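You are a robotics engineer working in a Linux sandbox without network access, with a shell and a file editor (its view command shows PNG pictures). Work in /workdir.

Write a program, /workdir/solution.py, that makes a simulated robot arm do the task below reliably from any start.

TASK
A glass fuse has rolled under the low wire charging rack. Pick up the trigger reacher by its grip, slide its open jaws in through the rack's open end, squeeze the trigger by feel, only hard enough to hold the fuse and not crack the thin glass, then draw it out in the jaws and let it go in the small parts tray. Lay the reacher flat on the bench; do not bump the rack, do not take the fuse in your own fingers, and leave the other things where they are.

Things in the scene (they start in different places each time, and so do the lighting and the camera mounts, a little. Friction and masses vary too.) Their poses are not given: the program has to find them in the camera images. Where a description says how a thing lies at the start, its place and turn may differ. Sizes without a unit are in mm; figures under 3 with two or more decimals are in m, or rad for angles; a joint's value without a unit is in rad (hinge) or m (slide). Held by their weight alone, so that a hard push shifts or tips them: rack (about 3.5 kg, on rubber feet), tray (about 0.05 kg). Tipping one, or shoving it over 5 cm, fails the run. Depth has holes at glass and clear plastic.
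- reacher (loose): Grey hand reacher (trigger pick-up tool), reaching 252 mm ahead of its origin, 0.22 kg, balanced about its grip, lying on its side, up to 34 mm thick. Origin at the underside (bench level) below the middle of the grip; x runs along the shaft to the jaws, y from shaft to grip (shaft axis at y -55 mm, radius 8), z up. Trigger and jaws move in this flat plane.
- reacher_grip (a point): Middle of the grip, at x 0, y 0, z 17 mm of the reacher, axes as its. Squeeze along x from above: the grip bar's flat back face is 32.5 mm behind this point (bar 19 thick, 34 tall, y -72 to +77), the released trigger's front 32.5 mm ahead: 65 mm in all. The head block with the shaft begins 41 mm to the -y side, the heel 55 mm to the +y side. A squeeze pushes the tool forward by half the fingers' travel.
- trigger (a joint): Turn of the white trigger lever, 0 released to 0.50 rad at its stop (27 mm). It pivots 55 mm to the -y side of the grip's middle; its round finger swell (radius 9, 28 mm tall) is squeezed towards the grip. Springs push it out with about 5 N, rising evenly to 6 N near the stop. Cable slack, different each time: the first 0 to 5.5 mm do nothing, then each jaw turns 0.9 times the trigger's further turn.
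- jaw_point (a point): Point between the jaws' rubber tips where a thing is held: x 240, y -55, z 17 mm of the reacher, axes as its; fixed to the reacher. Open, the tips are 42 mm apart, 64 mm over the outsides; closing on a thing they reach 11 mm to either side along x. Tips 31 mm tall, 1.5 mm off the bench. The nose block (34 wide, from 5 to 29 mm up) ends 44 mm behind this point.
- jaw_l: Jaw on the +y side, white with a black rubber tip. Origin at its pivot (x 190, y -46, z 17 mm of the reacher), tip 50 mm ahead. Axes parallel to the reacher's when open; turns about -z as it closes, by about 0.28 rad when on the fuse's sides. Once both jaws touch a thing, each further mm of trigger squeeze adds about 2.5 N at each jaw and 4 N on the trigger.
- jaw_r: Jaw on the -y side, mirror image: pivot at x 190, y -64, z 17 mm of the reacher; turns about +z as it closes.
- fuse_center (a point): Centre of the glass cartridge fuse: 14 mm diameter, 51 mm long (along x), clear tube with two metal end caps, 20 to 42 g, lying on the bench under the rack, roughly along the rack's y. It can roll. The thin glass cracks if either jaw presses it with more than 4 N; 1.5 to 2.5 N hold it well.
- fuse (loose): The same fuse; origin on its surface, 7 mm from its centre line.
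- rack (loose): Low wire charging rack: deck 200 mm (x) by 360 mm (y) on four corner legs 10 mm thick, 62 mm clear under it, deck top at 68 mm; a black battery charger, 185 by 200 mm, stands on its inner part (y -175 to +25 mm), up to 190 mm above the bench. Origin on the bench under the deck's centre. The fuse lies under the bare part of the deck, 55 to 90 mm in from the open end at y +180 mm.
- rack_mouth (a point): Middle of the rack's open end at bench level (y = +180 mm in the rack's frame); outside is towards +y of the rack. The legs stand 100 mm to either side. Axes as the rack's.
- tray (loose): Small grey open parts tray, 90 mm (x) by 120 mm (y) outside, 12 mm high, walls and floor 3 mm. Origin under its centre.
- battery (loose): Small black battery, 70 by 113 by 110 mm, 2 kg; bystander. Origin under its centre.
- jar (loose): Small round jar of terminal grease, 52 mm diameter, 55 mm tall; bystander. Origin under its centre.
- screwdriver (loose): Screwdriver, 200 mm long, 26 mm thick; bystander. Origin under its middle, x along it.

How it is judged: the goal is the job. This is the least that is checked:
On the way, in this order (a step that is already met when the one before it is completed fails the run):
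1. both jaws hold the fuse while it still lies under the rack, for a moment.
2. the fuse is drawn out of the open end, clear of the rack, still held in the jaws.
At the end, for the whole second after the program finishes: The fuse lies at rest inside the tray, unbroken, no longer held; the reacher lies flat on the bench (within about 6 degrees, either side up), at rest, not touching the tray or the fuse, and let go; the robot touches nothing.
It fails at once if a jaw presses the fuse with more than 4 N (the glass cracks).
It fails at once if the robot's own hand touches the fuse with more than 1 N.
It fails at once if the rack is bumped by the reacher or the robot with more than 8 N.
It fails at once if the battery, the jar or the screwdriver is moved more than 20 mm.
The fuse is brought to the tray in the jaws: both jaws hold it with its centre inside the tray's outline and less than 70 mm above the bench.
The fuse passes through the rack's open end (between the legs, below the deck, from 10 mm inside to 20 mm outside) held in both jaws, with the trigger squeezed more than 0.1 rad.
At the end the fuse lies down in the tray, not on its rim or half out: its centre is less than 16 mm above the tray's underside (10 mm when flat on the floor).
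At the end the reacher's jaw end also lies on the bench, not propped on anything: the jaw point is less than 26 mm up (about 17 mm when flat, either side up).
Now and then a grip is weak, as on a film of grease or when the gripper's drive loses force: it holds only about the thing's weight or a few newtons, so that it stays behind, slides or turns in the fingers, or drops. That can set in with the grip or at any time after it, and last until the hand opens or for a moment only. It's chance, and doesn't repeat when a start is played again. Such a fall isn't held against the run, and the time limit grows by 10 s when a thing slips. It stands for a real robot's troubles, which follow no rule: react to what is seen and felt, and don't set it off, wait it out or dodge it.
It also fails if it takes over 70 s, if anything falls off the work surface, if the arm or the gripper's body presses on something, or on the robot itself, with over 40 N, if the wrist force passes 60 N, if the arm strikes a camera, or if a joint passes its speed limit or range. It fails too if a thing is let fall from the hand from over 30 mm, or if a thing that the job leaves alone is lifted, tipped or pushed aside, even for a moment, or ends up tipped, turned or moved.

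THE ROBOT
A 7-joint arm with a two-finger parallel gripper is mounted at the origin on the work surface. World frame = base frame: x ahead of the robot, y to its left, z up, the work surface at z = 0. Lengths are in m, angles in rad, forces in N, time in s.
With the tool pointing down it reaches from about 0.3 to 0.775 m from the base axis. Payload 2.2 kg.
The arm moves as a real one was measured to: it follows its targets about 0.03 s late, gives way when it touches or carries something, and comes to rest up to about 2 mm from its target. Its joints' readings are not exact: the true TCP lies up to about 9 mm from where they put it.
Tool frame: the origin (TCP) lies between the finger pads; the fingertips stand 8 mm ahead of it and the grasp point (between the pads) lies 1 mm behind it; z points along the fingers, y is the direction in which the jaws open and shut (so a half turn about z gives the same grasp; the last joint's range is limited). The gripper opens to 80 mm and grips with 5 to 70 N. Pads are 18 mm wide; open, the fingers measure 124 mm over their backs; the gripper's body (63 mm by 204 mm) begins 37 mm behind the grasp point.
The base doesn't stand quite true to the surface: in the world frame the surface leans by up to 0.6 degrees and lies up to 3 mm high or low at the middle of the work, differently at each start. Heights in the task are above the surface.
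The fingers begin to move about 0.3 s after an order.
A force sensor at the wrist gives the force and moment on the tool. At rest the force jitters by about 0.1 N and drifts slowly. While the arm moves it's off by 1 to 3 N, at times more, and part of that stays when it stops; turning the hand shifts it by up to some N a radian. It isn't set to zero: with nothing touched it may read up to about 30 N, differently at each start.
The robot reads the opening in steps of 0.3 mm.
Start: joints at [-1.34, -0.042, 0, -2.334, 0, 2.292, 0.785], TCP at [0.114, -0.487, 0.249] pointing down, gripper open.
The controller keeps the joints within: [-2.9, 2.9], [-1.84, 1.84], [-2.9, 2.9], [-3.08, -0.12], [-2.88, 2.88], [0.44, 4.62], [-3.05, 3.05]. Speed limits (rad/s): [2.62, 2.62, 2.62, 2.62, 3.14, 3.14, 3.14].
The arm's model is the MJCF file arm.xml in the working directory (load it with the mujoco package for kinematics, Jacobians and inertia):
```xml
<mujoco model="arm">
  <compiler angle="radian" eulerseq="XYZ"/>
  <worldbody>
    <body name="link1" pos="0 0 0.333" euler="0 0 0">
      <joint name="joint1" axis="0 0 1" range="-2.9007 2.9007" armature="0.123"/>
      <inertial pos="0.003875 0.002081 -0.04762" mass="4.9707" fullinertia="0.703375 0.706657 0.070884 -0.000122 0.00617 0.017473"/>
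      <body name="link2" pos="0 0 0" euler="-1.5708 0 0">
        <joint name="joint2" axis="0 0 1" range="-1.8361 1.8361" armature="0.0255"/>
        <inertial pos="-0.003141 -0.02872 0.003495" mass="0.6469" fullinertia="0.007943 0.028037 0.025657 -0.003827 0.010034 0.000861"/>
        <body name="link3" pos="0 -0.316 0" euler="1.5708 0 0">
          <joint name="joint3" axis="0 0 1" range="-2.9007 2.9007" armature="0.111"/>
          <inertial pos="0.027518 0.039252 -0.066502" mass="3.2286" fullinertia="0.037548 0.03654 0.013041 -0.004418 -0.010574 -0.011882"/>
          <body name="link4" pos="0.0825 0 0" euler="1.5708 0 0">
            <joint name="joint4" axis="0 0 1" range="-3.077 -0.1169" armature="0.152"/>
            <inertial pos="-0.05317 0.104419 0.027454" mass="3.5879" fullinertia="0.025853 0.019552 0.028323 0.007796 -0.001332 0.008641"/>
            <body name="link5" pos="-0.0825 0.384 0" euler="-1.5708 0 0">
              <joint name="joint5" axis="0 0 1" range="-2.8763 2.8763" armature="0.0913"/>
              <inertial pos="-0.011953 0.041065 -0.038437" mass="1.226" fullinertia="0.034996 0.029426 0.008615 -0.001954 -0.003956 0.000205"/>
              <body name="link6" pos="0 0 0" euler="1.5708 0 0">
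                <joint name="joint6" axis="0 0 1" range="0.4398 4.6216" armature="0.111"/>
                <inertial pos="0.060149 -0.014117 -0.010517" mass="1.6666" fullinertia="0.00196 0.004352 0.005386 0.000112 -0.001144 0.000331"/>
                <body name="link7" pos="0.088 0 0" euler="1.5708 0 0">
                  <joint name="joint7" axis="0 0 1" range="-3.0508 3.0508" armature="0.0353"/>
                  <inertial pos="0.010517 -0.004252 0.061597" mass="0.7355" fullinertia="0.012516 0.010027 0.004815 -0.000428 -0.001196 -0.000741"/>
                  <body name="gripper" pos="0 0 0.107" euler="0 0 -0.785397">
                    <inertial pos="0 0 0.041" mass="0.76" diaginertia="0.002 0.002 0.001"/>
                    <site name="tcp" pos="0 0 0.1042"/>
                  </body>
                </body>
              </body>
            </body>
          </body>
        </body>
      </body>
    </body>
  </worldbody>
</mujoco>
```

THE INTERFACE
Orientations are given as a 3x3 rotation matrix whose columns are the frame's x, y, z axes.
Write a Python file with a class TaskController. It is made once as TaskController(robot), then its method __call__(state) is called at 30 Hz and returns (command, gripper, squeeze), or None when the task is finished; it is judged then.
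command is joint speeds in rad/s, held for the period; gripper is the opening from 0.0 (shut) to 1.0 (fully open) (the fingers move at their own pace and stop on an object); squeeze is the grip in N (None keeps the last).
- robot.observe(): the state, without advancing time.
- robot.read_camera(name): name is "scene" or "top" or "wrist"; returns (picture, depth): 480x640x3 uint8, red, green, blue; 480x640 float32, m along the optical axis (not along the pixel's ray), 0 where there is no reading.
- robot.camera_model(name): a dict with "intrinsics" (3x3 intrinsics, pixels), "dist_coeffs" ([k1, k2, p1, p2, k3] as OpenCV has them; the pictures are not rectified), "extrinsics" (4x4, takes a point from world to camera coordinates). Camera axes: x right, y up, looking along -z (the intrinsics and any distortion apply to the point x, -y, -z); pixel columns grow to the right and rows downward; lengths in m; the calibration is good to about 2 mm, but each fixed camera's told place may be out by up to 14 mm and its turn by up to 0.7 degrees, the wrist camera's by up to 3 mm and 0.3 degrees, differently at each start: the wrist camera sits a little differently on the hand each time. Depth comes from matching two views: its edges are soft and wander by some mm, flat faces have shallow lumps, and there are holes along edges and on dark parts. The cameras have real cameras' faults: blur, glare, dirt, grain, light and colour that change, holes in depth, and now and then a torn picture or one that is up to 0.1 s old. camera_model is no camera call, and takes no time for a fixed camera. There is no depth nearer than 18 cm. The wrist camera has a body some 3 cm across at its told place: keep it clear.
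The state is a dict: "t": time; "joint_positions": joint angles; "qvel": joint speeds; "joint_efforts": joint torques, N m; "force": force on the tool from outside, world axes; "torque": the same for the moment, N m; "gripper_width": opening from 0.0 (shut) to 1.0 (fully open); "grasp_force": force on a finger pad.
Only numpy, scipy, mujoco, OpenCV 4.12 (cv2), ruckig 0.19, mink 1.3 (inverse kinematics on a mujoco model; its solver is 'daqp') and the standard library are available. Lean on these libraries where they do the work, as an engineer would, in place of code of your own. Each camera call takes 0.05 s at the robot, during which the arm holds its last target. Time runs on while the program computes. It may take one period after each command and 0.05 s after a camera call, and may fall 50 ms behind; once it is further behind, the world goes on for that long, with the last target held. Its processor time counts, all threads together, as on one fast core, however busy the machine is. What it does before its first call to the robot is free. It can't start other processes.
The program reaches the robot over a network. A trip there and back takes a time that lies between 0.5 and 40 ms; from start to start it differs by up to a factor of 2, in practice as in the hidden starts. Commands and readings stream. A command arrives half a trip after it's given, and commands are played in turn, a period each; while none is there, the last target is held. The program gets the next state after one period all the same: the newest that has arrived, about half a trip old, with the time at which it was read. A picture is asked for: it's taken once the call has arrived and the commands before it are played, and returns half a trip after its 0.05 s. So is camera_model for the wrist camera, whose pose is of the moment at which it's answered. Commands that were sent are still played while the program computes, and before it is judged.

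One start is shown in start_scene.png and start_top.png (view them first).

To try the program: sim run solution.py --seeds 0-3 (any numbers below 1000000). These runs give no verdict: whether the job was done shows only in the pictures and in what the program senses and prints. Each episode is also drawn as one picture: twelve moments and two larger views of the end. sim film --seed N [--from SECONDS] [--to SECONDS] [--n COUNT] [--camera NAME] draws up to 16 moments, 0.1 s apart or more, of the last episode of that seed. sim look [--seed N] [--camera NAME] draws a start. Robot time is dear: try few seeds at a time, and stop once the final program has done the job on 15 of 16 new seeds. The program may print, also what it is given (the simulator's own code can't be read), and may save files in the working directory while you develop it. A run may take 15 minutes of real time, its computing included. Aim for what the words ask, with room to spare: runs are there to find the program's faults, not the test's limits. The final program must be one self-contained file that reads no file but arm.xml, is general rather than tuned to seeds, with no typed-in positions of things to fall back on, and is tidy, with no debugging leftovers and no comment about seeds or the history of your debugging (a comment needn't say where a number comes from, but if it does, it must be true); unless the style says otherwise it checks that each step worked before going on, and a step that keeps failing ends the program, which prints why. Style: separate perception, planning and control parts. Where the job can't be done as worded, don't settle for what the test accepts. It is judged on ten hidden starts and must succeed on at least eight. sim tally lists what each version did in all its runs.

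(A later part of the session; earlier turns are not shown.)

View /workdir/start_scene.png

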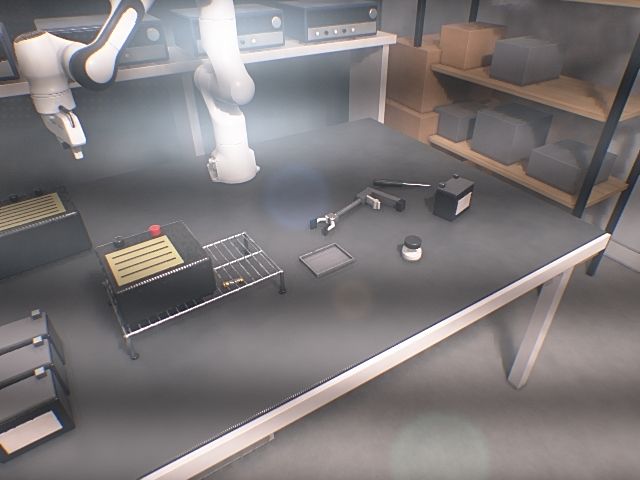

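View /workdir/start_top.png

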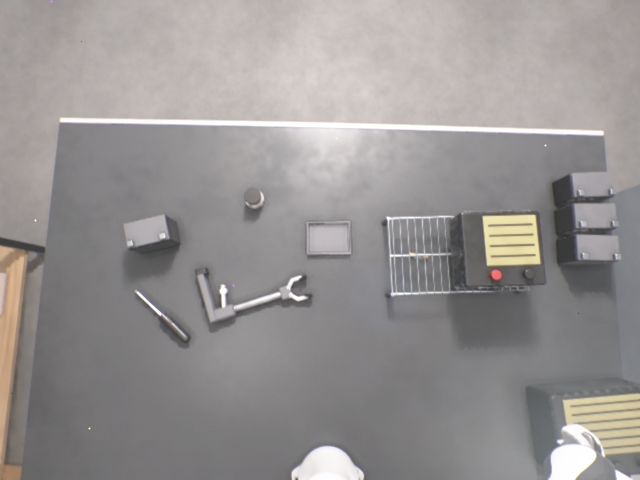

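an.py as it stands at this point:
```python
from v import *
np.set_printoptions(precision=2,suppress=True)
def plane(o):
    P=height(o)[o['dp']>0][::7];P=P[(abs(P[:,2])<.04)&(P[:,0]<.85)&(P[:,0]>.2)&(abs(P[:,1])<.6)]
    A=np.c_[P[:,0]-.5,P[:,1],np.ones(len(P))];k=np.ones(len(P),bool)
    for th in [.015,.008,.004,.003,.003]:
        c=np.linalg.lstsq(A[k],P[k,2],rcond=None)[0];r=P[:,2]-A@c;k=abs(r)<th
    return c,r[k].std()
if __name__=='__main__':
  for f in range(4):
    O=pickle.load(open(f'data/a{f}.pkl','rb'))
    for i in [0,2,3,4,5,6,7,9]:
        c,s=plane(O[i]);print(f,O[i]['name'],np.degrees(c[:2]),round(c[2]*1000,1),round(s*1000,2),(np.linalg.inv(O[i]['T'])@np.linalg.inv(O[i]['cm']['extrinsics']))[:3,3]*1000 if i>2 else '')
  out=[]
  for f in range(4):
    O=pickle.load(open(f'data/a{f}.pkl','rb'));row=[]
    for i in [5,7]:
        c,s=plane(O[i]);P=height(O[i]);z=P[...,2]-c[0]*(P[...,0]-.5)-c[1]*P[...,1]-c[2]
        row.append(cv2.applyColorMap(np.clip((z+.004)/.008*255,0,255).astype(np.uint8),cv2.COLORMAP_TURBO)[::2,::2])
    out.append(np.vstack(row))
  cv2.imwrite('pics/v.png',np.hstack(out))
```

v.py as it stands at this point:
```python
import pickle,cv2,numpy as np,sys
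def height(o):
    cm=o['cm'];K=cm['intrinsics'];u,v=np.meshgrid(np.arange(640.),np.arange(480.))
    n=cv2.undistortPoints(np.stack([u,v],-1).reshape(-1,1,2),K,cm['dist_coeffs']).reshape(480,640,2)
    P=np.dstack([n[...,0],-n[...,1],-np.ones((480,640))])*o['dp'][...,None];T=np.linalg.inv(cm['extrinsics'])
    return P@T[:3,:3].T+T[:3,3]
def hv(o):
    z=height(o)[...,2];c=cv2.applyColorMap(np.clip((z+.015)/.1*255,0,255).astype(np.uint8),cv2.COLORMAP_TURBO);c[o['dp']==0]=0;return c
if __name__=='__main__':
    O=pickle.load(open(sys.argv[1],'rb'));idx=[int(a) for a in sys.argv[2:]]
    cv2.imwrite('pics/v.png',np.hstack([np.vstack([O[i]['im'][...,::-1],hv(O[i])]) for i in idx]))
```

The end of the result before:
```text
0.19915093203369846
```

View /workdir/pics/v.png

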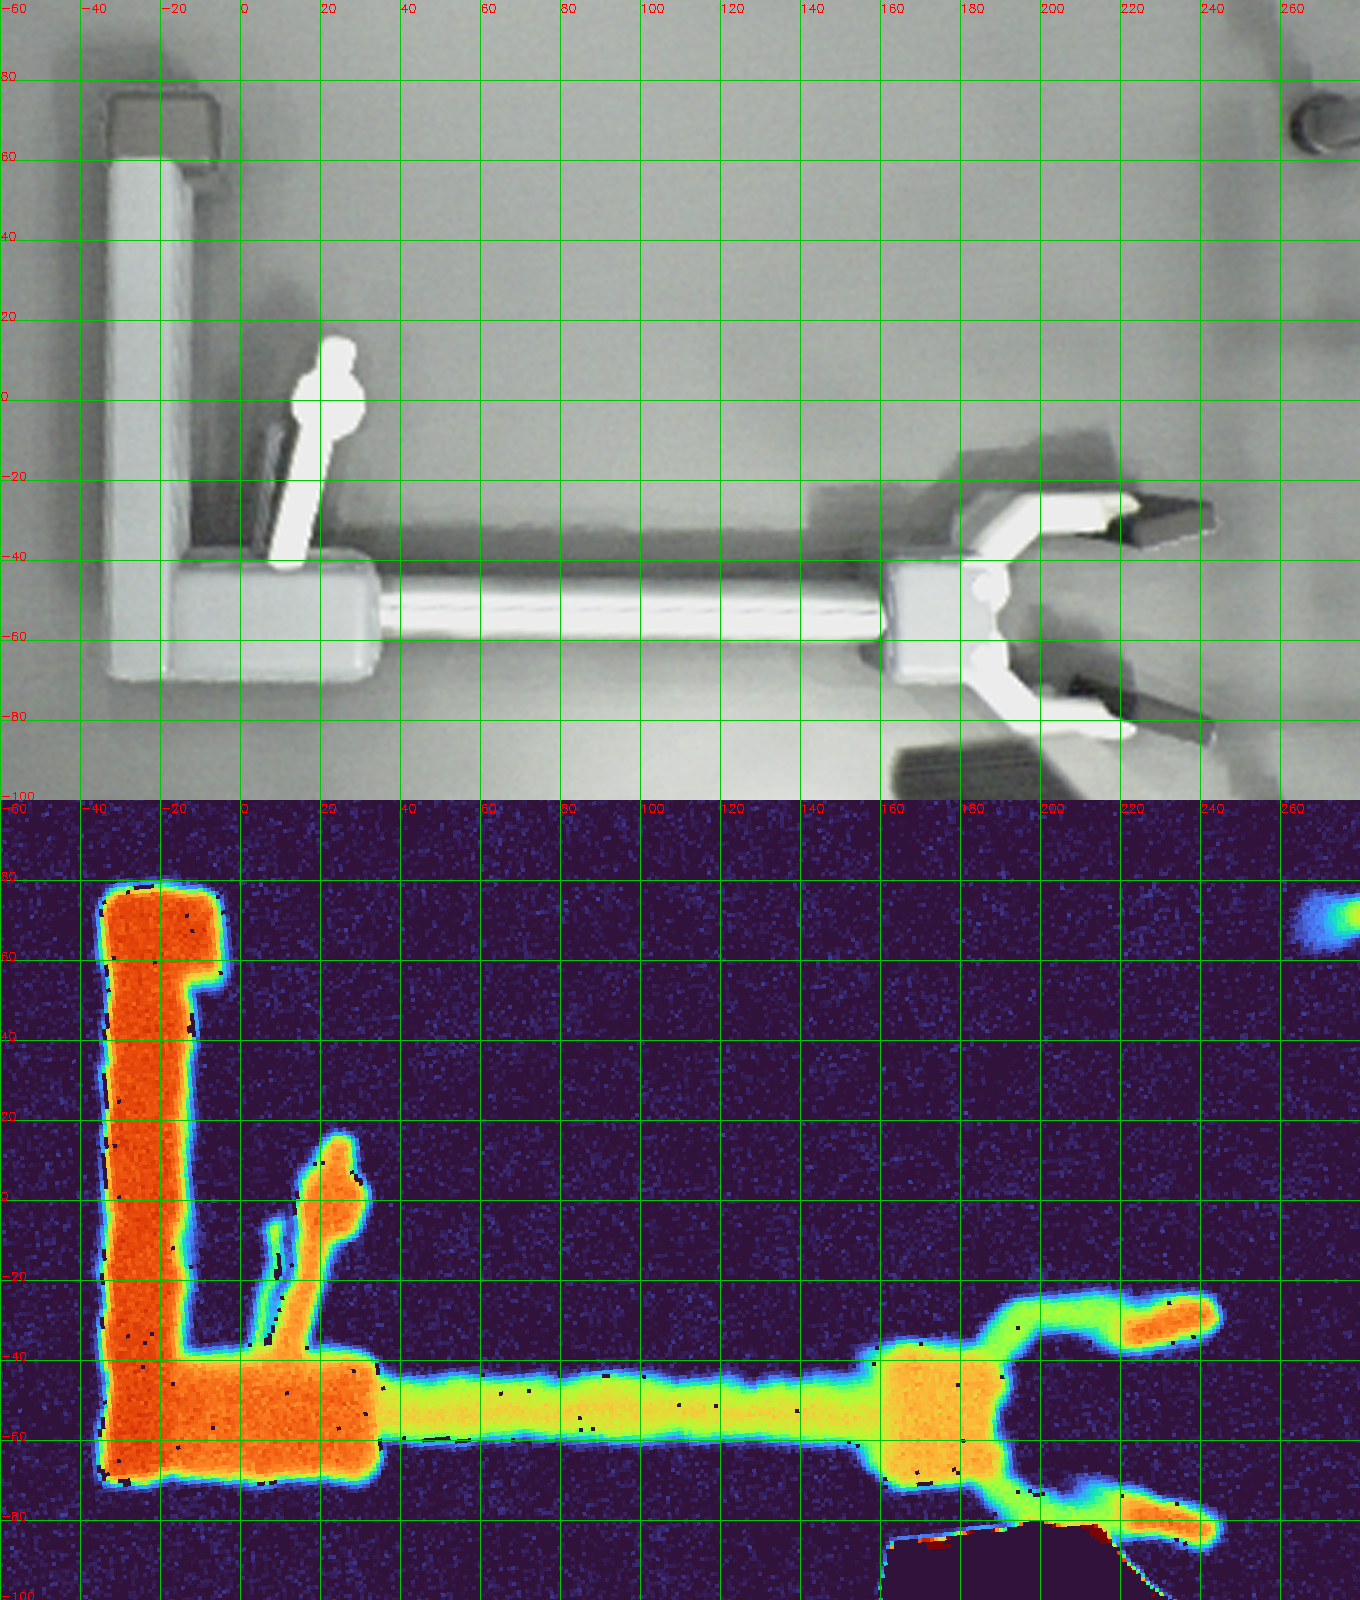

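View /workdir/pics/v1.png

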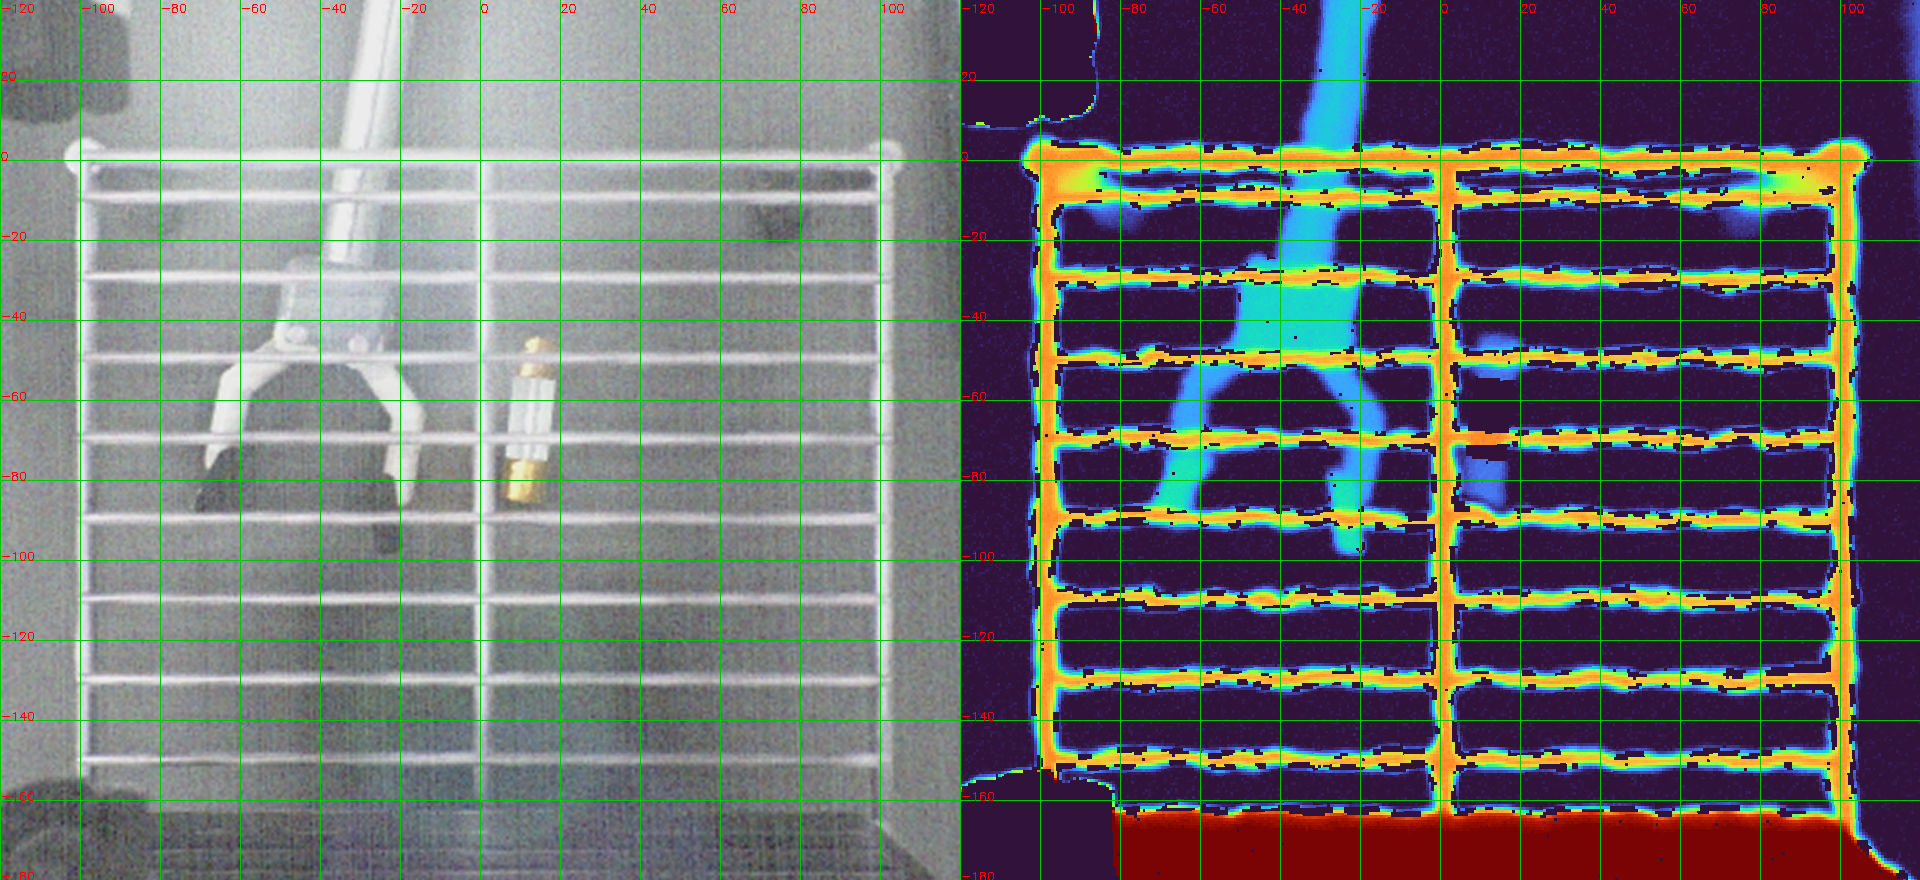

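```bash
cd /workdir; mkdir -p src; cat > src/0head.py <<'E'
"""Fetch a glass fuse from under a wire rack with a trigger reacher and put it in the tray.

Perception finds the things in the wrist camera's pictures, planning picks reacher paths that
keep clear of them, control moves the arm and works the trigger by feel, and the task part
strings the steps together, checks each one and starts over after a slip.

Lengths are in m. Things are placed in the bench frame: the world frame, levelled to the
measured bench surface. A flat pose is (x, y, yaw).
"""
import itertools
from collections import deque
from dataclasses import dataclass

import cv2
import mink
import mujoco
import numpy as np
import ruckig
from scipy.optimize import minimize
from scipy.spatial.transform import Rotation

cv2.setNumThreads(1)

MM = 1e-3
DT = 1 / 30


class StepFailed(Exception):
    """A step's check found that it had not worked."""


# ======================================================================================
# Shapes of the things
# ======================================================================================

def blocks(*rows):
    """Upright blocks (x0, x1, y0, y1, z0, z1), given in mm."""
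    return np.array(rows, float) * MM


GRIP_BAR, HEEL, HEAD, TRIGGER, SWELL, SHAFT, NOSE = REACHER_BODY = blocks(
    (-32.5, -13.5, -72, 77, 0, 34), (-32.5, -5, 56, 77, 0, 34), (-14, 35, -70, -40, 0, 33),
    (12, 22, -40, -8, 3, 30), (15, 32, -8, 8, 3, 31), (35, 164, -63, -47, 9, 25),
    (164, 194, -72, -38, 5, 29))
JAW_ARMS = blocks((194, 224, -33, -23, 11, 23), (194, 224, -87, -77, 11, 23))
JAW_TIPS = blocks((224, 250, -37, -24, 1.5, 32.5), (224, 250, -86, -73, 1.5, 32.5))
REACHER = np.vstack([REACHER_BODY, JAW_ARMS, JAW_TIPS])
JAW_POINT = np.array([240, -55, 17]) * MM
GRIP_WIDTH = 65 * MM

# The rack is placed by its mouth: x points in under the deck.
DECK_TOP = 68 * MM
DECK_FRAME = blocks((-3, 3, -103, 103, 62, 68), (0, 150, -103, -97, 62, 68),
                    (0, 150, 97, 103, 62, 68), (0, 150, -3, 3, 62, 68))
DECK_WIRES = blocks(*[(x - 1.5, x + 1.5, -100, 100, 64, 68) for x in range(10, 151, 20)])
CHARGER = blocks((155, 355, -93, 93, 68, 190))
RACK = np.vstack([CHARGER, blocks((-4, 364, -104, 104, 62, 68),
                                  (-8, 8, -108, -92, 0, 68), (-8, 8, 92, 108, 0, 68))])

# The tray's x is taken along its long side.
TRAY_FLOOR = blocks((-60, 60, -45, 45, 0, 3))
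TRAY_WALLS = blocks((-60, -57, -45, 45, 0, 12), (57, 60, -45, 45, 0, 12),
                    (-60, 60, -45, -42, 0, 12), (-60, 60, 42, 45, 0, 12))
TRAY_SOLID = blocks((-60, 60, -45, 45, 0, 12))

FUSE_RADIUS = 7 * MM
FUSE_CAPS = blocks((-25.5, -13, -7, 7, 0, 14), (13, 25.5, -7, 7, 0, 14))
FUSE_GLASS = blocks((-13, 13, -7, 7, 0, 14))
FUSE = blocks((-25.5, 25.5, -7, 7, 0, 14))


def wrap(angle, period=2 * np.pi):
    return (angle + period / 2) % period - period / 2


def heading(yaw):
    return np.array([np.cos(yaw), np.sin(yaw)])


def from_frame(pose, xy):
    """Points given in the frame of a flat pose, in the bench frame."""
    c, s = heading(pose[2])
    return np.asarray(xy) @ np.array([[c, s], [-s, c]]) + pose[:2]


def to_frame(pose, xy):
    """Points given in the bench frame, in the frame of a flat pose."""
    c, s = heading(pose[2])
    return (np.asarray(xy) - pose[:2]) @ np.array([[c, -s], [s, c]])


def outline_distance(shape, xy):
    """Signed distance in plan view from points to the nearest of a shape's blocks."""
    x, y = xy[..., 0, None], xy[..., 1, None]
    dx = np.maximum(shape[:, 0] - x, x - shape[:, 1])
    dy = np.maximum(shape[:, 2] - y, y - shape[:, 3])
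    outside = np.hypot(np.maximum(dx, 0), np.maximum(dy, 0))
    return (outside + np.minimum(np.maximum(dx, dy), 0)).min(-1)


def transform(rotation, position):
    matrix = np.eye(4)
    matrix[:3, :3], matrix[:3, 3] = rotation, position
    return matrix


def apply(matrix, points):
    return points @ matrix[:3, :3].T + matrix[:3, 3]


E
cat > src/1perc.py <<'E'
# ======================================================================================
# Perception
# ======================================================================================

WORK_AREA = np.array([[0.2, -0.62], [0.9, 0.66]])


class Grid:
    """Square cells over the bench; rows run along y and columns along x."""

    def __init__(self, low, high, cell):
        self.low, self.cell = np.asarray(low, float), cell
        self.cols, self.rows = np.round((high - self.low) / cell).astype(int) + 1

    def centres(self):
        return self.low + self.cell * np.dstack(np.meshgrid(range(self.cols), range(self.rows)))

    def mean(self, xy, values, blur):
        """Local mean of the points' values (0 where there are none), smoothed over `blur`."""
        col, row = np.round((xy - self.low) / self.cell).astype(int).T
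        inside = (col >= 0) & (col < self.cols) & (row >= 0) & (row < self.rows)
        index = (row * self.cols + col)[inside]
        total, count = (
            cv2.GaussianBlur(np.bincount(index, weights, self.rows * self.cols).astype(np.float32)
                             .reshape(self.rows, self.cols), (0, 0), blur / self.cell)
            for weights in (values[inside], None))
        return total / (count + 0.05)

    def sample(self, image, xy):
        at = ((xy - self.low) / self.cell).astype(np.float32)[None]
        return cv2.remap(image, at, None, cv2.INTER_LINEAR)[0]


class Camera:
    """One of the robot's cameras."""

    def __init__(self, robot, name):
        self.robot, self.name = robot, name
        model = robot.camera_model(name)
        self.intrinsics, self.distortion = model["intrinsics"], model["dist_coeffs"]
        self.first_pose = np.linalg.inv(model["extrinsics"])
        pixels = np.dstack(np.meshgrid(np.arange(640.0), np.arange(480.0))).reshape(-1, 1, 2)
        flat = cv2.undistortPoints(pixels, self.intrinsics, self.distortion).reshape(480, 640, 2)
        self.rays = np.dstack([flat[..., 0], -flat[..., 1], -np.ones((480, 640))])

    def look(self):
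        pose = np.linalg.inv(self.robot.camera_model(self.name)["extrinsics"])
        return View(self, pose, *self.robot.read_camera(self.name))

    def pixels(self, points):
        """Pixels at which points in the camera's frame show."""
        x, y = points[..., 0] / -points[..., 2], points[..., 1] / points[..., 2]
        k1, k2, p1, p2, k3 = self.distortion
        r2 = np.minimum(x * x + y * y, 2.0)
        radial = 1 + r2 * (k1 + r2 * (k2 + r2 * k3))
        bent = np.stack([x * radial + 2 * p1 * x * y + p2 * (r2 + 2 * x * x),
                         y * radial + 2 * p2 * x * y + p1 * (r2 + 2 * y * y)], -1)
        return (bent * np.diag(self.intrinsics)[:2] + self.intrinsics[:2, 2]).astype(np.float32)


class View:
    """A picture with its depth as points in the bench frame."""

    def __init__(self, camera, pose, picture, depth):
        self.camera, self.picture, self.has_depth = camera, picture, depth > 0
        local = camera.rays * depth[..., None]
        self.bench = fit_bench(apply(pose, local[::4, ::4][self.has_depth[::4, ::4]]))
        self.pose = np.linalg.inv(self.bench) @ pose
        cloud = apply(self.pose, local)
        self.height = cloud[..., 2].astype(np.float32)
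        self.points = cloud[self.has_depth]

    def plan_view(self, image, xy, height):
        """The image's values where the given places on the bench show at some height."""
        points = np.dstack([xy, np.full(xy.shape[:2], height)])
        at = self.camera.pixels(apply(np.linalg.inv(self.pose), points))
        return cv2.remap(image.astype(np.float32), at, None, cv2.INTER_LINEAR)


def fit_bench(points):
    """The bench frame in the world, from a robust plane fit."""
    inside = np.all((points[:, :2] > WORK_AREA[0]) & (points[:, :2] < WORK_AREA[1]), axis=1)
    points = points[inside & (np.abs(points[:, 2]) < 0.04)]
    if len(points) < 1000:
        raise StepFailed("the bench does not show in the depth picture")
    middle = WORK_AREA.mean(0)
    design = np.c_[points[:, :2] - middle, np.ones(len(points))]
    plane = np.array([0, 0, np.median(points[:, 2])])
    for limit in np.array([12, 7, 4, 2.5, 2, 2]) * MM:
        near = np.abs(design @ plane - points[:, 2]) < limit
        plane = np.linalg.lstsq(design[near], points[near, 2], rcond=None)[0]
    lean = Rotation.from_rotvec([plane[1], -plane[0], 0]).as_matrix()
    return transform(lean, np.r_[middle, plane[2]] - lean @ np.r_[middle, 0])


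class Template:
    """A thing's plan view: layers of (shape, lowest height, greatest height, weight).

    A layer scores 1 if its shape is filled with points in its band of heights and the
    margin around it holds none.
    """

    def __init__(self, name, layers, margin, whole=None, turn=2 * np.pi):
        self.name, self.layers, self.margin, self.turn = name, layers, margin, turn
        self.whole = np.vstack([layer[0] for layer in layers]) if whole is None else whole
        low, high = self.whole[:, [0, 2]].min(0) - margin, self.whole[:, [1, 3]].max(0) + margin
        self.middle, self.radius = (low + high) / 2, np.linalg.norm(high - low) / 2
        xy = Grid(low, high, 1.5 * MM).centres().reshape(-1, 2)
        weights = [self.weights(layer, xy, 1.5 * MM) for layer in layers]
        self.samples = [(xy[w != 0], w[w != 0]) for w in weights]
        self.kernels = {}

    def weights(self, layer, xy, cell):
        shape, weight = layer[0], layer[3]
        distance = outline_distance(shape, xy)
        fill = np.clip(0.5 - distance / cell, 0, 1)
        free = (distance < self.margin) * np.clip(0.5 + outline_distance(self.whole, xy) / cell, 0, 1)
        return weight * (fill / fill.sum() - free / free.sum())

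    def prepare_search(self, cell=4 * MM, step=np.radians(5)):
        half = int(np.ceil(self.radius / cell)) * cell
        around = Grid([-half, -half], np.array([half, half]), cell).centres()
        self.cell = cell
        for yaw in np.arange(0, self.turn, step):
            xy = to_frame([0, 0, yaw], around) + self.middle
            self.kernels[yaw] = [self.weights(layer, xy, cell).astype(np.float32) for layer in self.layers]
        return self

    def occupancy(self, grid, points, blur):
        z = points[:, 2]
        return [grid.mean(points[:, :2], ((z > low) & (z < high)) * 1.0, blur)
                for _, low, high, _ in self.layers]

    def search(self, view):
        """The best match anywhere on the bench."""
        grid = Grid(*WORK_AREA, self.cell)
        maps = self.occupancy(grid, view.points, 3 * MM)
        best = (-1, None)
        for yaw, kernels in self.kernels.items():
            scores = sum(cv2.filter2D(image, -1, kernel, borderType=cv2.BORDER_CONSTANT)
                         for image, kernel in zip(maps, kernels))
            _, score, _, cell = cv2.minMaxLoc(scores)
            if score > best[0]:
                origin = from_frame(np.r_[grid.low + self.cell * np.array(cell), yaw], -self.middle)
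                best = (score, np.r_[origin, wrap(yaw)])
        return self.refine(view, best[1], 2.5 * MM)

    def refine(self, view, pose, blur=1.5 * MM):
        """The best match near a pose, and its score."""
        centre, reach = from_frame(pose, self.middle), self.radius + 0.03
        grid = Grid(centre - reach, centre + reach, 1.5 * MM)
        maps = self.occupancy(grid, view.points, blur)

        def moved(change):
            yaw = pose[2] + change[2] / self.radius
            return np.r_[from_frame(np.r_[centre + change[:2], yaw], -self.middle), yaw]

        def cost(change):
            at = moved(change)
            return -sum(grid.sample(image, from_frame(at, xy)) @ weights
                        for image, (xy, weights) in zip(maps, self.samples))

        simplex = np.vstack([np.zeros(3), 5 * MM * np.eye(3)])
        fit = minimize(cost, simplex[0], method="Nelder-Mead",
                       options=dict(initial_simplex=simplex, xatol=0.1 * MM, fatol=1e-3, maxfev=200))
        return moved(fit.x), -fit.fun


REACHER_TEMPLATE = Template("reacher", [
    (np.array([GRIP_BAR, HEEL, HEAD, SWELL, NOSE]), 23 * MM, 45 * MM, 0.6),
    (np.array([SHAFT]), 17 * MM, 45 * MM, 0.4)], 8 * MM, whole=REACHER).prepare_search()
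RACK_TEMPLATE = Template("rack", [
    (DECK_FRAME, 45 * MM, 80 * MM, 0.7),
    (CHARGER, 0.12, 0.21, 0.3)], 6 * MM, whole=np.vstack([DECK_FRAME, DECK_WIRES, CHARGER])).prepare_search()
TRAY_TEMPLATE = Template("tray", [
    (TRAY_FLOOR, 2 * MM, 16 * MM, 1.0)], 10 * MM, turn=np.pi).prepare_search()


def fuse_evidence(view, grid, rack):
    """Plan views of brass colour, of holes in depth and of things a fuse's height.

    Each comes weighted by whether the place is seen at all, which is returned too.
    """
    xy = grid.centres()
    red, green, blue = cv2.split(cv2.GaussianBlur(view.picture.astype(np.float32), (0, 0), 0.8))
    yellow = view.plan_view((red + green) / 2 - blue, xy, FUSE_RADIUS + 2 * MM)
    eye = view.pose[:3, 3]
    on_deck = xy + (eye[:2] - xy) * (DECK_TOP - 2 * MM - FUSE_RADIUS) / (eye[2] - FUSE_RADIUS)
    wire = outline_distance(np.vstack([DECK_FRAME, DECK_WIRES]), to_frame(rack, on_deck))
    near_depth = cv2.dilate(view.has_depth.astype(np.uint8), np.ones((25, 25))) > 0
    low = near_depth & ~(view.has_depth & (view.height > 0.04))
    seen = view.plan_view(low, xy, FUSE_RADIUS) * (wire > 0.5 * MM)
    depth_seen = seen * (wire > 2.5 * MM)
    yellow -= np.median(yellow[seen > 0.5]) if (seen > 0.5).any() else 0
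    brass = np.clip((yellow - 6) / 25, 0, 1)
    hole = view.plan_view(~view.has_depth, xy, FUSE_RADIUS)
    raised = view.plan_view(view.has_depth & (view.height > 6 * MM) & (view.height < 19 * MM), xy, FUSE_RADIUS + 3 * MM)
    return np.array([brass * seen, hole * depth_seen, raised * depth_seen]), np.array([seen, depth_seen, depth_seen])


def find_fuse(views, rack, centre, reach, cell=1 * MM):
    """The fuse's flat pose within `reach` of a place, and the match's score (1 at best)."""
    grid = Grid(np.asarray(centre) - reach, np.asarray(centre) + reach, cell)
    evidence, seen = (sum(part) for part in zip(*(fuse_evidence(view, grid, rack) for view in views)))
    evidence, seen = evidence.astype(np.float32), (seen / len(views)).astype(np.float32)
    evidence /= len(views)
    around = Grid([-0.034, -0.034], np.array([0.034, 0.034]), cell).centres()

    def mean(k, kernel):
        kernel = (kernel / kernel.sum()).astype(np.float32)
        return cv2.filter2D(evidence[k], -1, kernel) / (cv2.filter2D(seen[k], -1, kernel) + 0.05)

    def match(yaw):
        xy = to_frame([0, 0, yaw], around)
        cap_a, cap_b, glass = (np.clip(0.5 - outline_distance(shape, xy) / cell, 0, 1)
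                               for shape in (FUSE_CAPS[:1], FUSE_CAPS[1:], FUSE_GLASS))
        margin = (outline_distance(FUSE, xy) < 6 * MM) * np.clip(1 - cap_a - cap_b - glass, 0, 1)
        scores = (0.5 * (np.sqrt(np.maximum(mean(0, cap_a) * mean(0, cap_b), 0)) - mean(0, margin + glass))
                  + 0.3 * (mean(1, glass) - mean(1, margin + cap_a + cap_b))
                  + 0.2 * (mean(2, cap_a + cap_b) - mean(2, margin)))
        _, score, _, at = cv2.minMaxLoc(scores)
        return score, *(grid.low + cell * np.array(at)), yaw

    rough = max(match(yaw) for yaw in np.radians(np.arange(0, 180, 12)))
    score, *pose = max(match(rough[3] + turn) for turn in np.radians(np.arange(-8, 9, 2)))
    return np.array(pose), score


def find_bystanders(views, known):
    """Blocks, as (shape, flat pose), around whatever stands on the bench apart from the known things."""
    points = np.vstack([view.points[::2] for view in views])
    points = points[points[:, 2] > 9 * MM]
    for shape, pose in known:
        points = points[outline_distance(shape, to_frame(pose, points[:, :2])) > 12 * MM]
    grid = Grid(*WORK_AREA, 4 * MM)
    points = points[np.all((points[:, :2] > WORK_AREA[0]) & (points[:, :2] < WORK_AREA[1]), axis=1)]
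    col, row = np.round((points[:, :2] - grid.low) / grid.cell).astype(int).T
    count = np.bincount(row * grid.cols + col, minlength=grid.rows * grid.cols).reshape(grid.rows, -1)
    _, labels = cv2.connectedComponents((count >= 2).astype(np.uint8))
    labels = labels[row, col]
    found = []
    for label in np.flatnonzero(np.bincount(labels)[1:] > 60) + 1:
        part = points[labels == label]
        top = np.percentile(part[:, 2], 99.5) + 1 * MM
        centre, (length, width), degrees = cv2.minAreaRect((part[:, :2] / MM).astype(np.float32))
        shape = blocks((-length / 2, length / 2, -width / 2, width / 2, 0, top / MM))
        found.append((shape, np.r_[np.array(centre) * MM, np.radians(degrees)]))
    return found


E
cat > tp.py <<'E'
import pickle,time,sys
exec(open('src/0head.py').read()+open('src/1perc.py').read())
np.set_printoptions(precision=4,suppress=True)
class FR:
    def camera_model(s,n): return s.o['cm']
    def read_camera(s,n): return s.o['im'],s.o['dp']
def draw(v,items):
    im=v.picture[...,::-1].copy()
    for shape,pose in items:
        for b in shape:
            xy=from_frame(pose,b[[0,2,1,2,1,3,0,3]].reshape(4,2));z=b[5] if shape is not FUSE else .007
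            px=v.camera.pixels(apply(np.linalg.inv(v.pose),np.c_[xy,[z]*4]))
            cv2.polylines(im,[(px*16).astype(np.int32)],True,(0,0,255),1,cv2.LINE_AA,4)
    return im
if __name__=='__main__':
  rows=[]
  for f in range(4):
    O=pickle.load(open(f'data/a{f}.pkl','rb'));r=FR();r.o=O[3];cam=Camera(r,'wrist');V={}
    for i in (3,5,7,9): r.o=O[i];t=time.process_time();V[i]=cam.look()
    print('view',time.process_time()-t);P={}
    for T in (REACHER_TEMPLATE,RACK_TEMPLATE,TRAY_TEMPLATE):
        t=time.process_time();P[T.name]=p=T.search(V[7]);t1=time.process_time()
        print(T.name,p,[T.refine(V[i],p[0]) for i in ((9,) if T.name=='reacher' else (3,5))],t1-t)
    rack=RACK_TEMPLATE.refine(V[5],P['rack'][0])[0];c=from_frame(rack,[.07,0])
    for vs in ([3],[5],[7],[3,5]):
        t=time.process_time();fu=find_fuse([V[i] for i in vs],rack,c,.1);print('fuse',vs,fu,to_frame(rack,fu[0][:2]),np.degrees(wrap(fu[0][2]-rack[2],np.pi)),time.process_time()-t)
    t=time.process_time();print('global',find_fuse([V[7]],rack,WORK_AREA.mean(0),.35,2*MM),time.process_time()-t)
    re=REACHER_TEMPLATE.refine(V[9],P['reacher'][0])[0]
    known=[(REACHER,re),(RACK,rack),(TRAY_SOLID,P['tray'][0])]
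    t=time.process_time();by=find_bystanders([V[7],V[9]],known);print(time.process_time()-t,[(b[0][0,[1,3,5]],b[1]) for b in by])
    rows.append(np.hstack([draw(V[i],[(REACHER,re),(DECK_FRAME,rack),(TRAY_SOLID,P['tray'][0]),(FUSE,fu[0])]+by) for i in (7,5,9)]))
  cv2.imwrite('pics/v.png',np.vstack(rows))
E
OMP_NUM_THREADS=1 python tp.py
```

View /workdir/pics/v.png

```text
view 0.02077306999999995
reacher (array([ 0.4903,  0.3751, -1.3961]), np.float64(0.6000832573932839)) [(array([ 0.4892,  0.372 , -1.3897]), np.float64(0.6950011875575111))] 0.4319591999999999
rack (array([ 0.4522, -0.1069, -1.71  ]), np.float64(0.13073392714730128)) [(array([ 0.449 , -0.1014, -1.677 ]), np.float64(0.2550344035462463)), (array([ 0.451 , -0.0973, -1.6851]), np.float64(0.11582302543704436))] 0.4840559099999999
tray (array([ 0.6234, -0.074 , -0.0567]), np.float64(0.47940060204477813)) [(array([ 0.6257, -0.0646, -0.0744]), np.float64(0.49700523308153316)), (array([ 0.6242, -0.0644, -0.0627]), np.float64(0.5404755218617009))] 0.10113943000000036
fuse [3] (array([ 0.455 , -0.1748,  1.6057]), 0.7127435803413391) [0.0766 0.0128] 8.549427542183535 0.5812359790000001
fuse [5] (array([ 0.455 , -0.1738,  1.6057]), 0.7472913265228271) [0.0756 0.0127] 8.549427542183535 0.5844621000000001
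fuse [7] (array([ 0.455 , -0.1798,  1.6057]), 0.7179230451583862) [0.0815 0.0134] 8.549427542183535 0.5824519100000005
fuse [3, 5] (array([ 0.455 , -0.1748,  1.6057]), 0.7314713001251221) [0.0766 0.0128] 8.549427542183535 0.6266017899999996
global (array([ 0.454 , -0.18  ,  1.5708]), 0.7132869958877563) 1.620116779
0.015104430000000058 [(array([0.0129, 0.0453, 0.0137]), array([ 0.631 , -0.0037,  1.5044])), (array([0.03  , 0.0258, 0.0583]), array([0.7039, 0.188 , 1.5446])), (array([0.1011, 0.0218, 0.033 ]), array([0.4167, 0.4535, 0.7011])), (array([0.0503, 0.0697, 0.1118]), array([0.6439, 0.4448, 0.9289]))]
view 0.012464880000000456
reacher (array([ 0.5461,  0.0906, -1.7604]), np.float64(0.6090176839757055)) [(array([ 0.5468,  0.0884, -1.7679]), np.float64(0.6936506912389011))] 0.36633213
rack (array([ 0.5024, -0.027 , -1.6393]), np.float64(0.2084088536977829)) [(array([ 0.5021, -0.0236, -1.6335]), np.float64(0.2253529179869046)), (array([ 0.4998, -0.0199, -1.6008]), np.float64(0.1312906244648769))] 0.39659722999999936
tray (array([ 0.7093, -0.0546,  0.0623]), np.float64(0.47047343408167547)) [(array([ 0.7059, -0.0471,  0.0533]), np.float64(0.5047383349010033)), (array([ 0.7104, -0.0471,  0.0332]), np.float64(0.24037725633224472))] 0.10433954000000067
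fuse [3] (array([ 0.5157, -0.1078,  1.4661]), 0.6648691296577454) [0.0875 0.0185] -4.281048878191919 0.6013047199999999
fuse [5] (array([ 0.5157, -0.1068,  1.3963]), 0.6952881217002869) [0.0865 0.0185] -8.281048878191925 0.5831122000000004
fuse [7] (array([ 0.5157, -0.1128,  1.4661]), 0.6228266954421997) [0.0924 0.0187] -4.281048878191919 0.5857860299999995
fuse [3, 5] (array([ 0.5157, -0.1078,  1.4312]), 0.6924124956130981) [0.0875 0.0185] -6.281048878191948 0.6033682890000005
global (array([ 0.516 , -0.112 ,  1.4312]), 0.605384349822998) 1.5995288500000004
0.016936090000001514 [(array([0.046 , 0.0128, 0.0134]), array([0.6972, 0.0152, 0.0493])), (array([0.0254, 0.0253, 0.0581]), array([0.7677, 0.1506, 0.372 ])), (array([0.0731, 0.0469, 0.1113]), array([0.5761, 0.4256, 1.4895])), (array([0.0991, 0.0263, 0.0334]), array([0.4114, 0.4434, 0.905 ]))]
view 0.012042769999998981
reacher (array([ 0.5401,  0.2908, -1.9337]), np.float64(0.6023272227402331)) [(array([ 0.5383,  0.2894, -1.9345]), np.float64(0.7279227910768442))] 0.3529652399999996
rack (array([ 0.4108, -0.2558, -1.5084]), np.float64(0.11967701217034195)) [(array([ 0.4131, -0.2566, -1.5033]), np.float64(0.09141568712751123)), (array([ 0.413 , -0.2526, -1.5141]), np.float64(0.0611254501238971))] 0.3866222799999992
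tray (array([ 0.6012, -0.0913,  1.6374]), np.float64(0.5224886591862127)) [(array([ 0.6013, -0.0833,  1.6469]), np.float64(0.5519824777913066)), (array([ 0.6018, -0.0832,  1.6389]), np.float64(0.5816114661409953))] 0.09872475999999963
fuse [3] (array([ 0.422 , -0.2695,  1.885 ]), 0.6432578563690186) [0.0174 0.008 ] 14.751762678165955 0.5797273199999999
fuse [5] (array([ 0.421 , -0.2695,  1.885 ]), 0.5464712381362915) [0.0173 0.007 ] 14.751762678165955 0.5793913189999991
fuse [7] (array([ 0.421 , -0.2715,  1.885 ]), 0.34687602519989014) [0.0193 0.0069] 14.751762678165955 0.5778306000000004
fuse [3, 5] (array([ 0.421 , -0.2695,  1.885 ]), 0.6176740527153015) [0.0173 0.007 ] 14.751762678165955 0.597281409999999
global (array([ 0.422, -0.274,  1.885]), 0.3259425759315491) 1.619746300000001
0.013305969999997558 [(array([0.0386, 0.0094, 0.0652]), array([ 0.4026, -0.2274,  0.0922])), (array([0.0083, 0.0092, 0.0685]), array([ 0.5099, -0.2165,  0.8584])), (array([0.0264, 0.0272, 0.0578]), array([0.719 , 0.2343, 0.6574])), (array([0.0707, 0.0469, 0.1115]), array([0.6339, 0.4355, 1.3565])), (array([0.1021, 0.0183, 0.028 ]), array([0.4516, 0.4802, 0.1476]))]
view 0.011795320000000942
reacher (array([ 0.5011,  0.2028, -1.6666]), np.float64(0.648015620701506)) [(array([ 0.5002,  0.2038, -1.6638]), np.float64(0.7534309629083152))] 0.3752361690000008
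rack (array([ 0.4546, -0.0549, -1.7408]), np.float64(0.163196866498945)) [(array([ 0.447 , -0.0622, -1.6566]), np.float64(0.3028357585366943)), (array([ 0.4503, -0.0609, -1.6856]), np.float64(0.10924478897317463))] 0.3968286499999998
tray (array([ 0.638 , -0.1787,  1.6333]), np.float64(0.49560570840676244)) [(array([ 0.6386, -0.175 ,  1.6423]), np.float64(0.5885336008202456)), (array([ 0.6399, -0.1743,  1.6362]), np.float64(0.6227442156983328))] 0.10542399000000202
fuse [3] (array([ 0.4273, -0.1374,  1.2217]), 0.7779539227485657) [ 0.0787 -0.0141] -13.420988801169937 0.5886642999999978
fuse [5] (array([ 0.4273, -0.1364,  1.2566]), 0.7100682854652405) [ 0.0777 -0.0142] -11.420988801169909 0.5848009300000001
fuse [7] (array([ 0.4273, -0.1394,  1.2217]), 0.7154814600944519) [ 0.0807 -0.0139] -13.420988801169937 0.5935894099999999
fuse [3, 5] (array([ 0.4283, -0.1364,  1.2566]), 0.7483580708503723) [ 0.0776 -0.0132] -11.420988801169909 0.6145975799999981
global (array([ 0.426 , -0.14  ,  1.2217]), 0.6905093193054199) 1.6190261690000014
0.016316889999998807 [(array([0.0242, 0.0289, 0.0576]), array([0.7249, 0.1366, 0.3217])), (array([0.0985, 0.0219, 0.0336]), array([0.4066, 0.4151, 0.5228])), (array([0.0426, 0.0654, 0.1105]), array([0.5926, 0.4217, 0.0577]))]
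```

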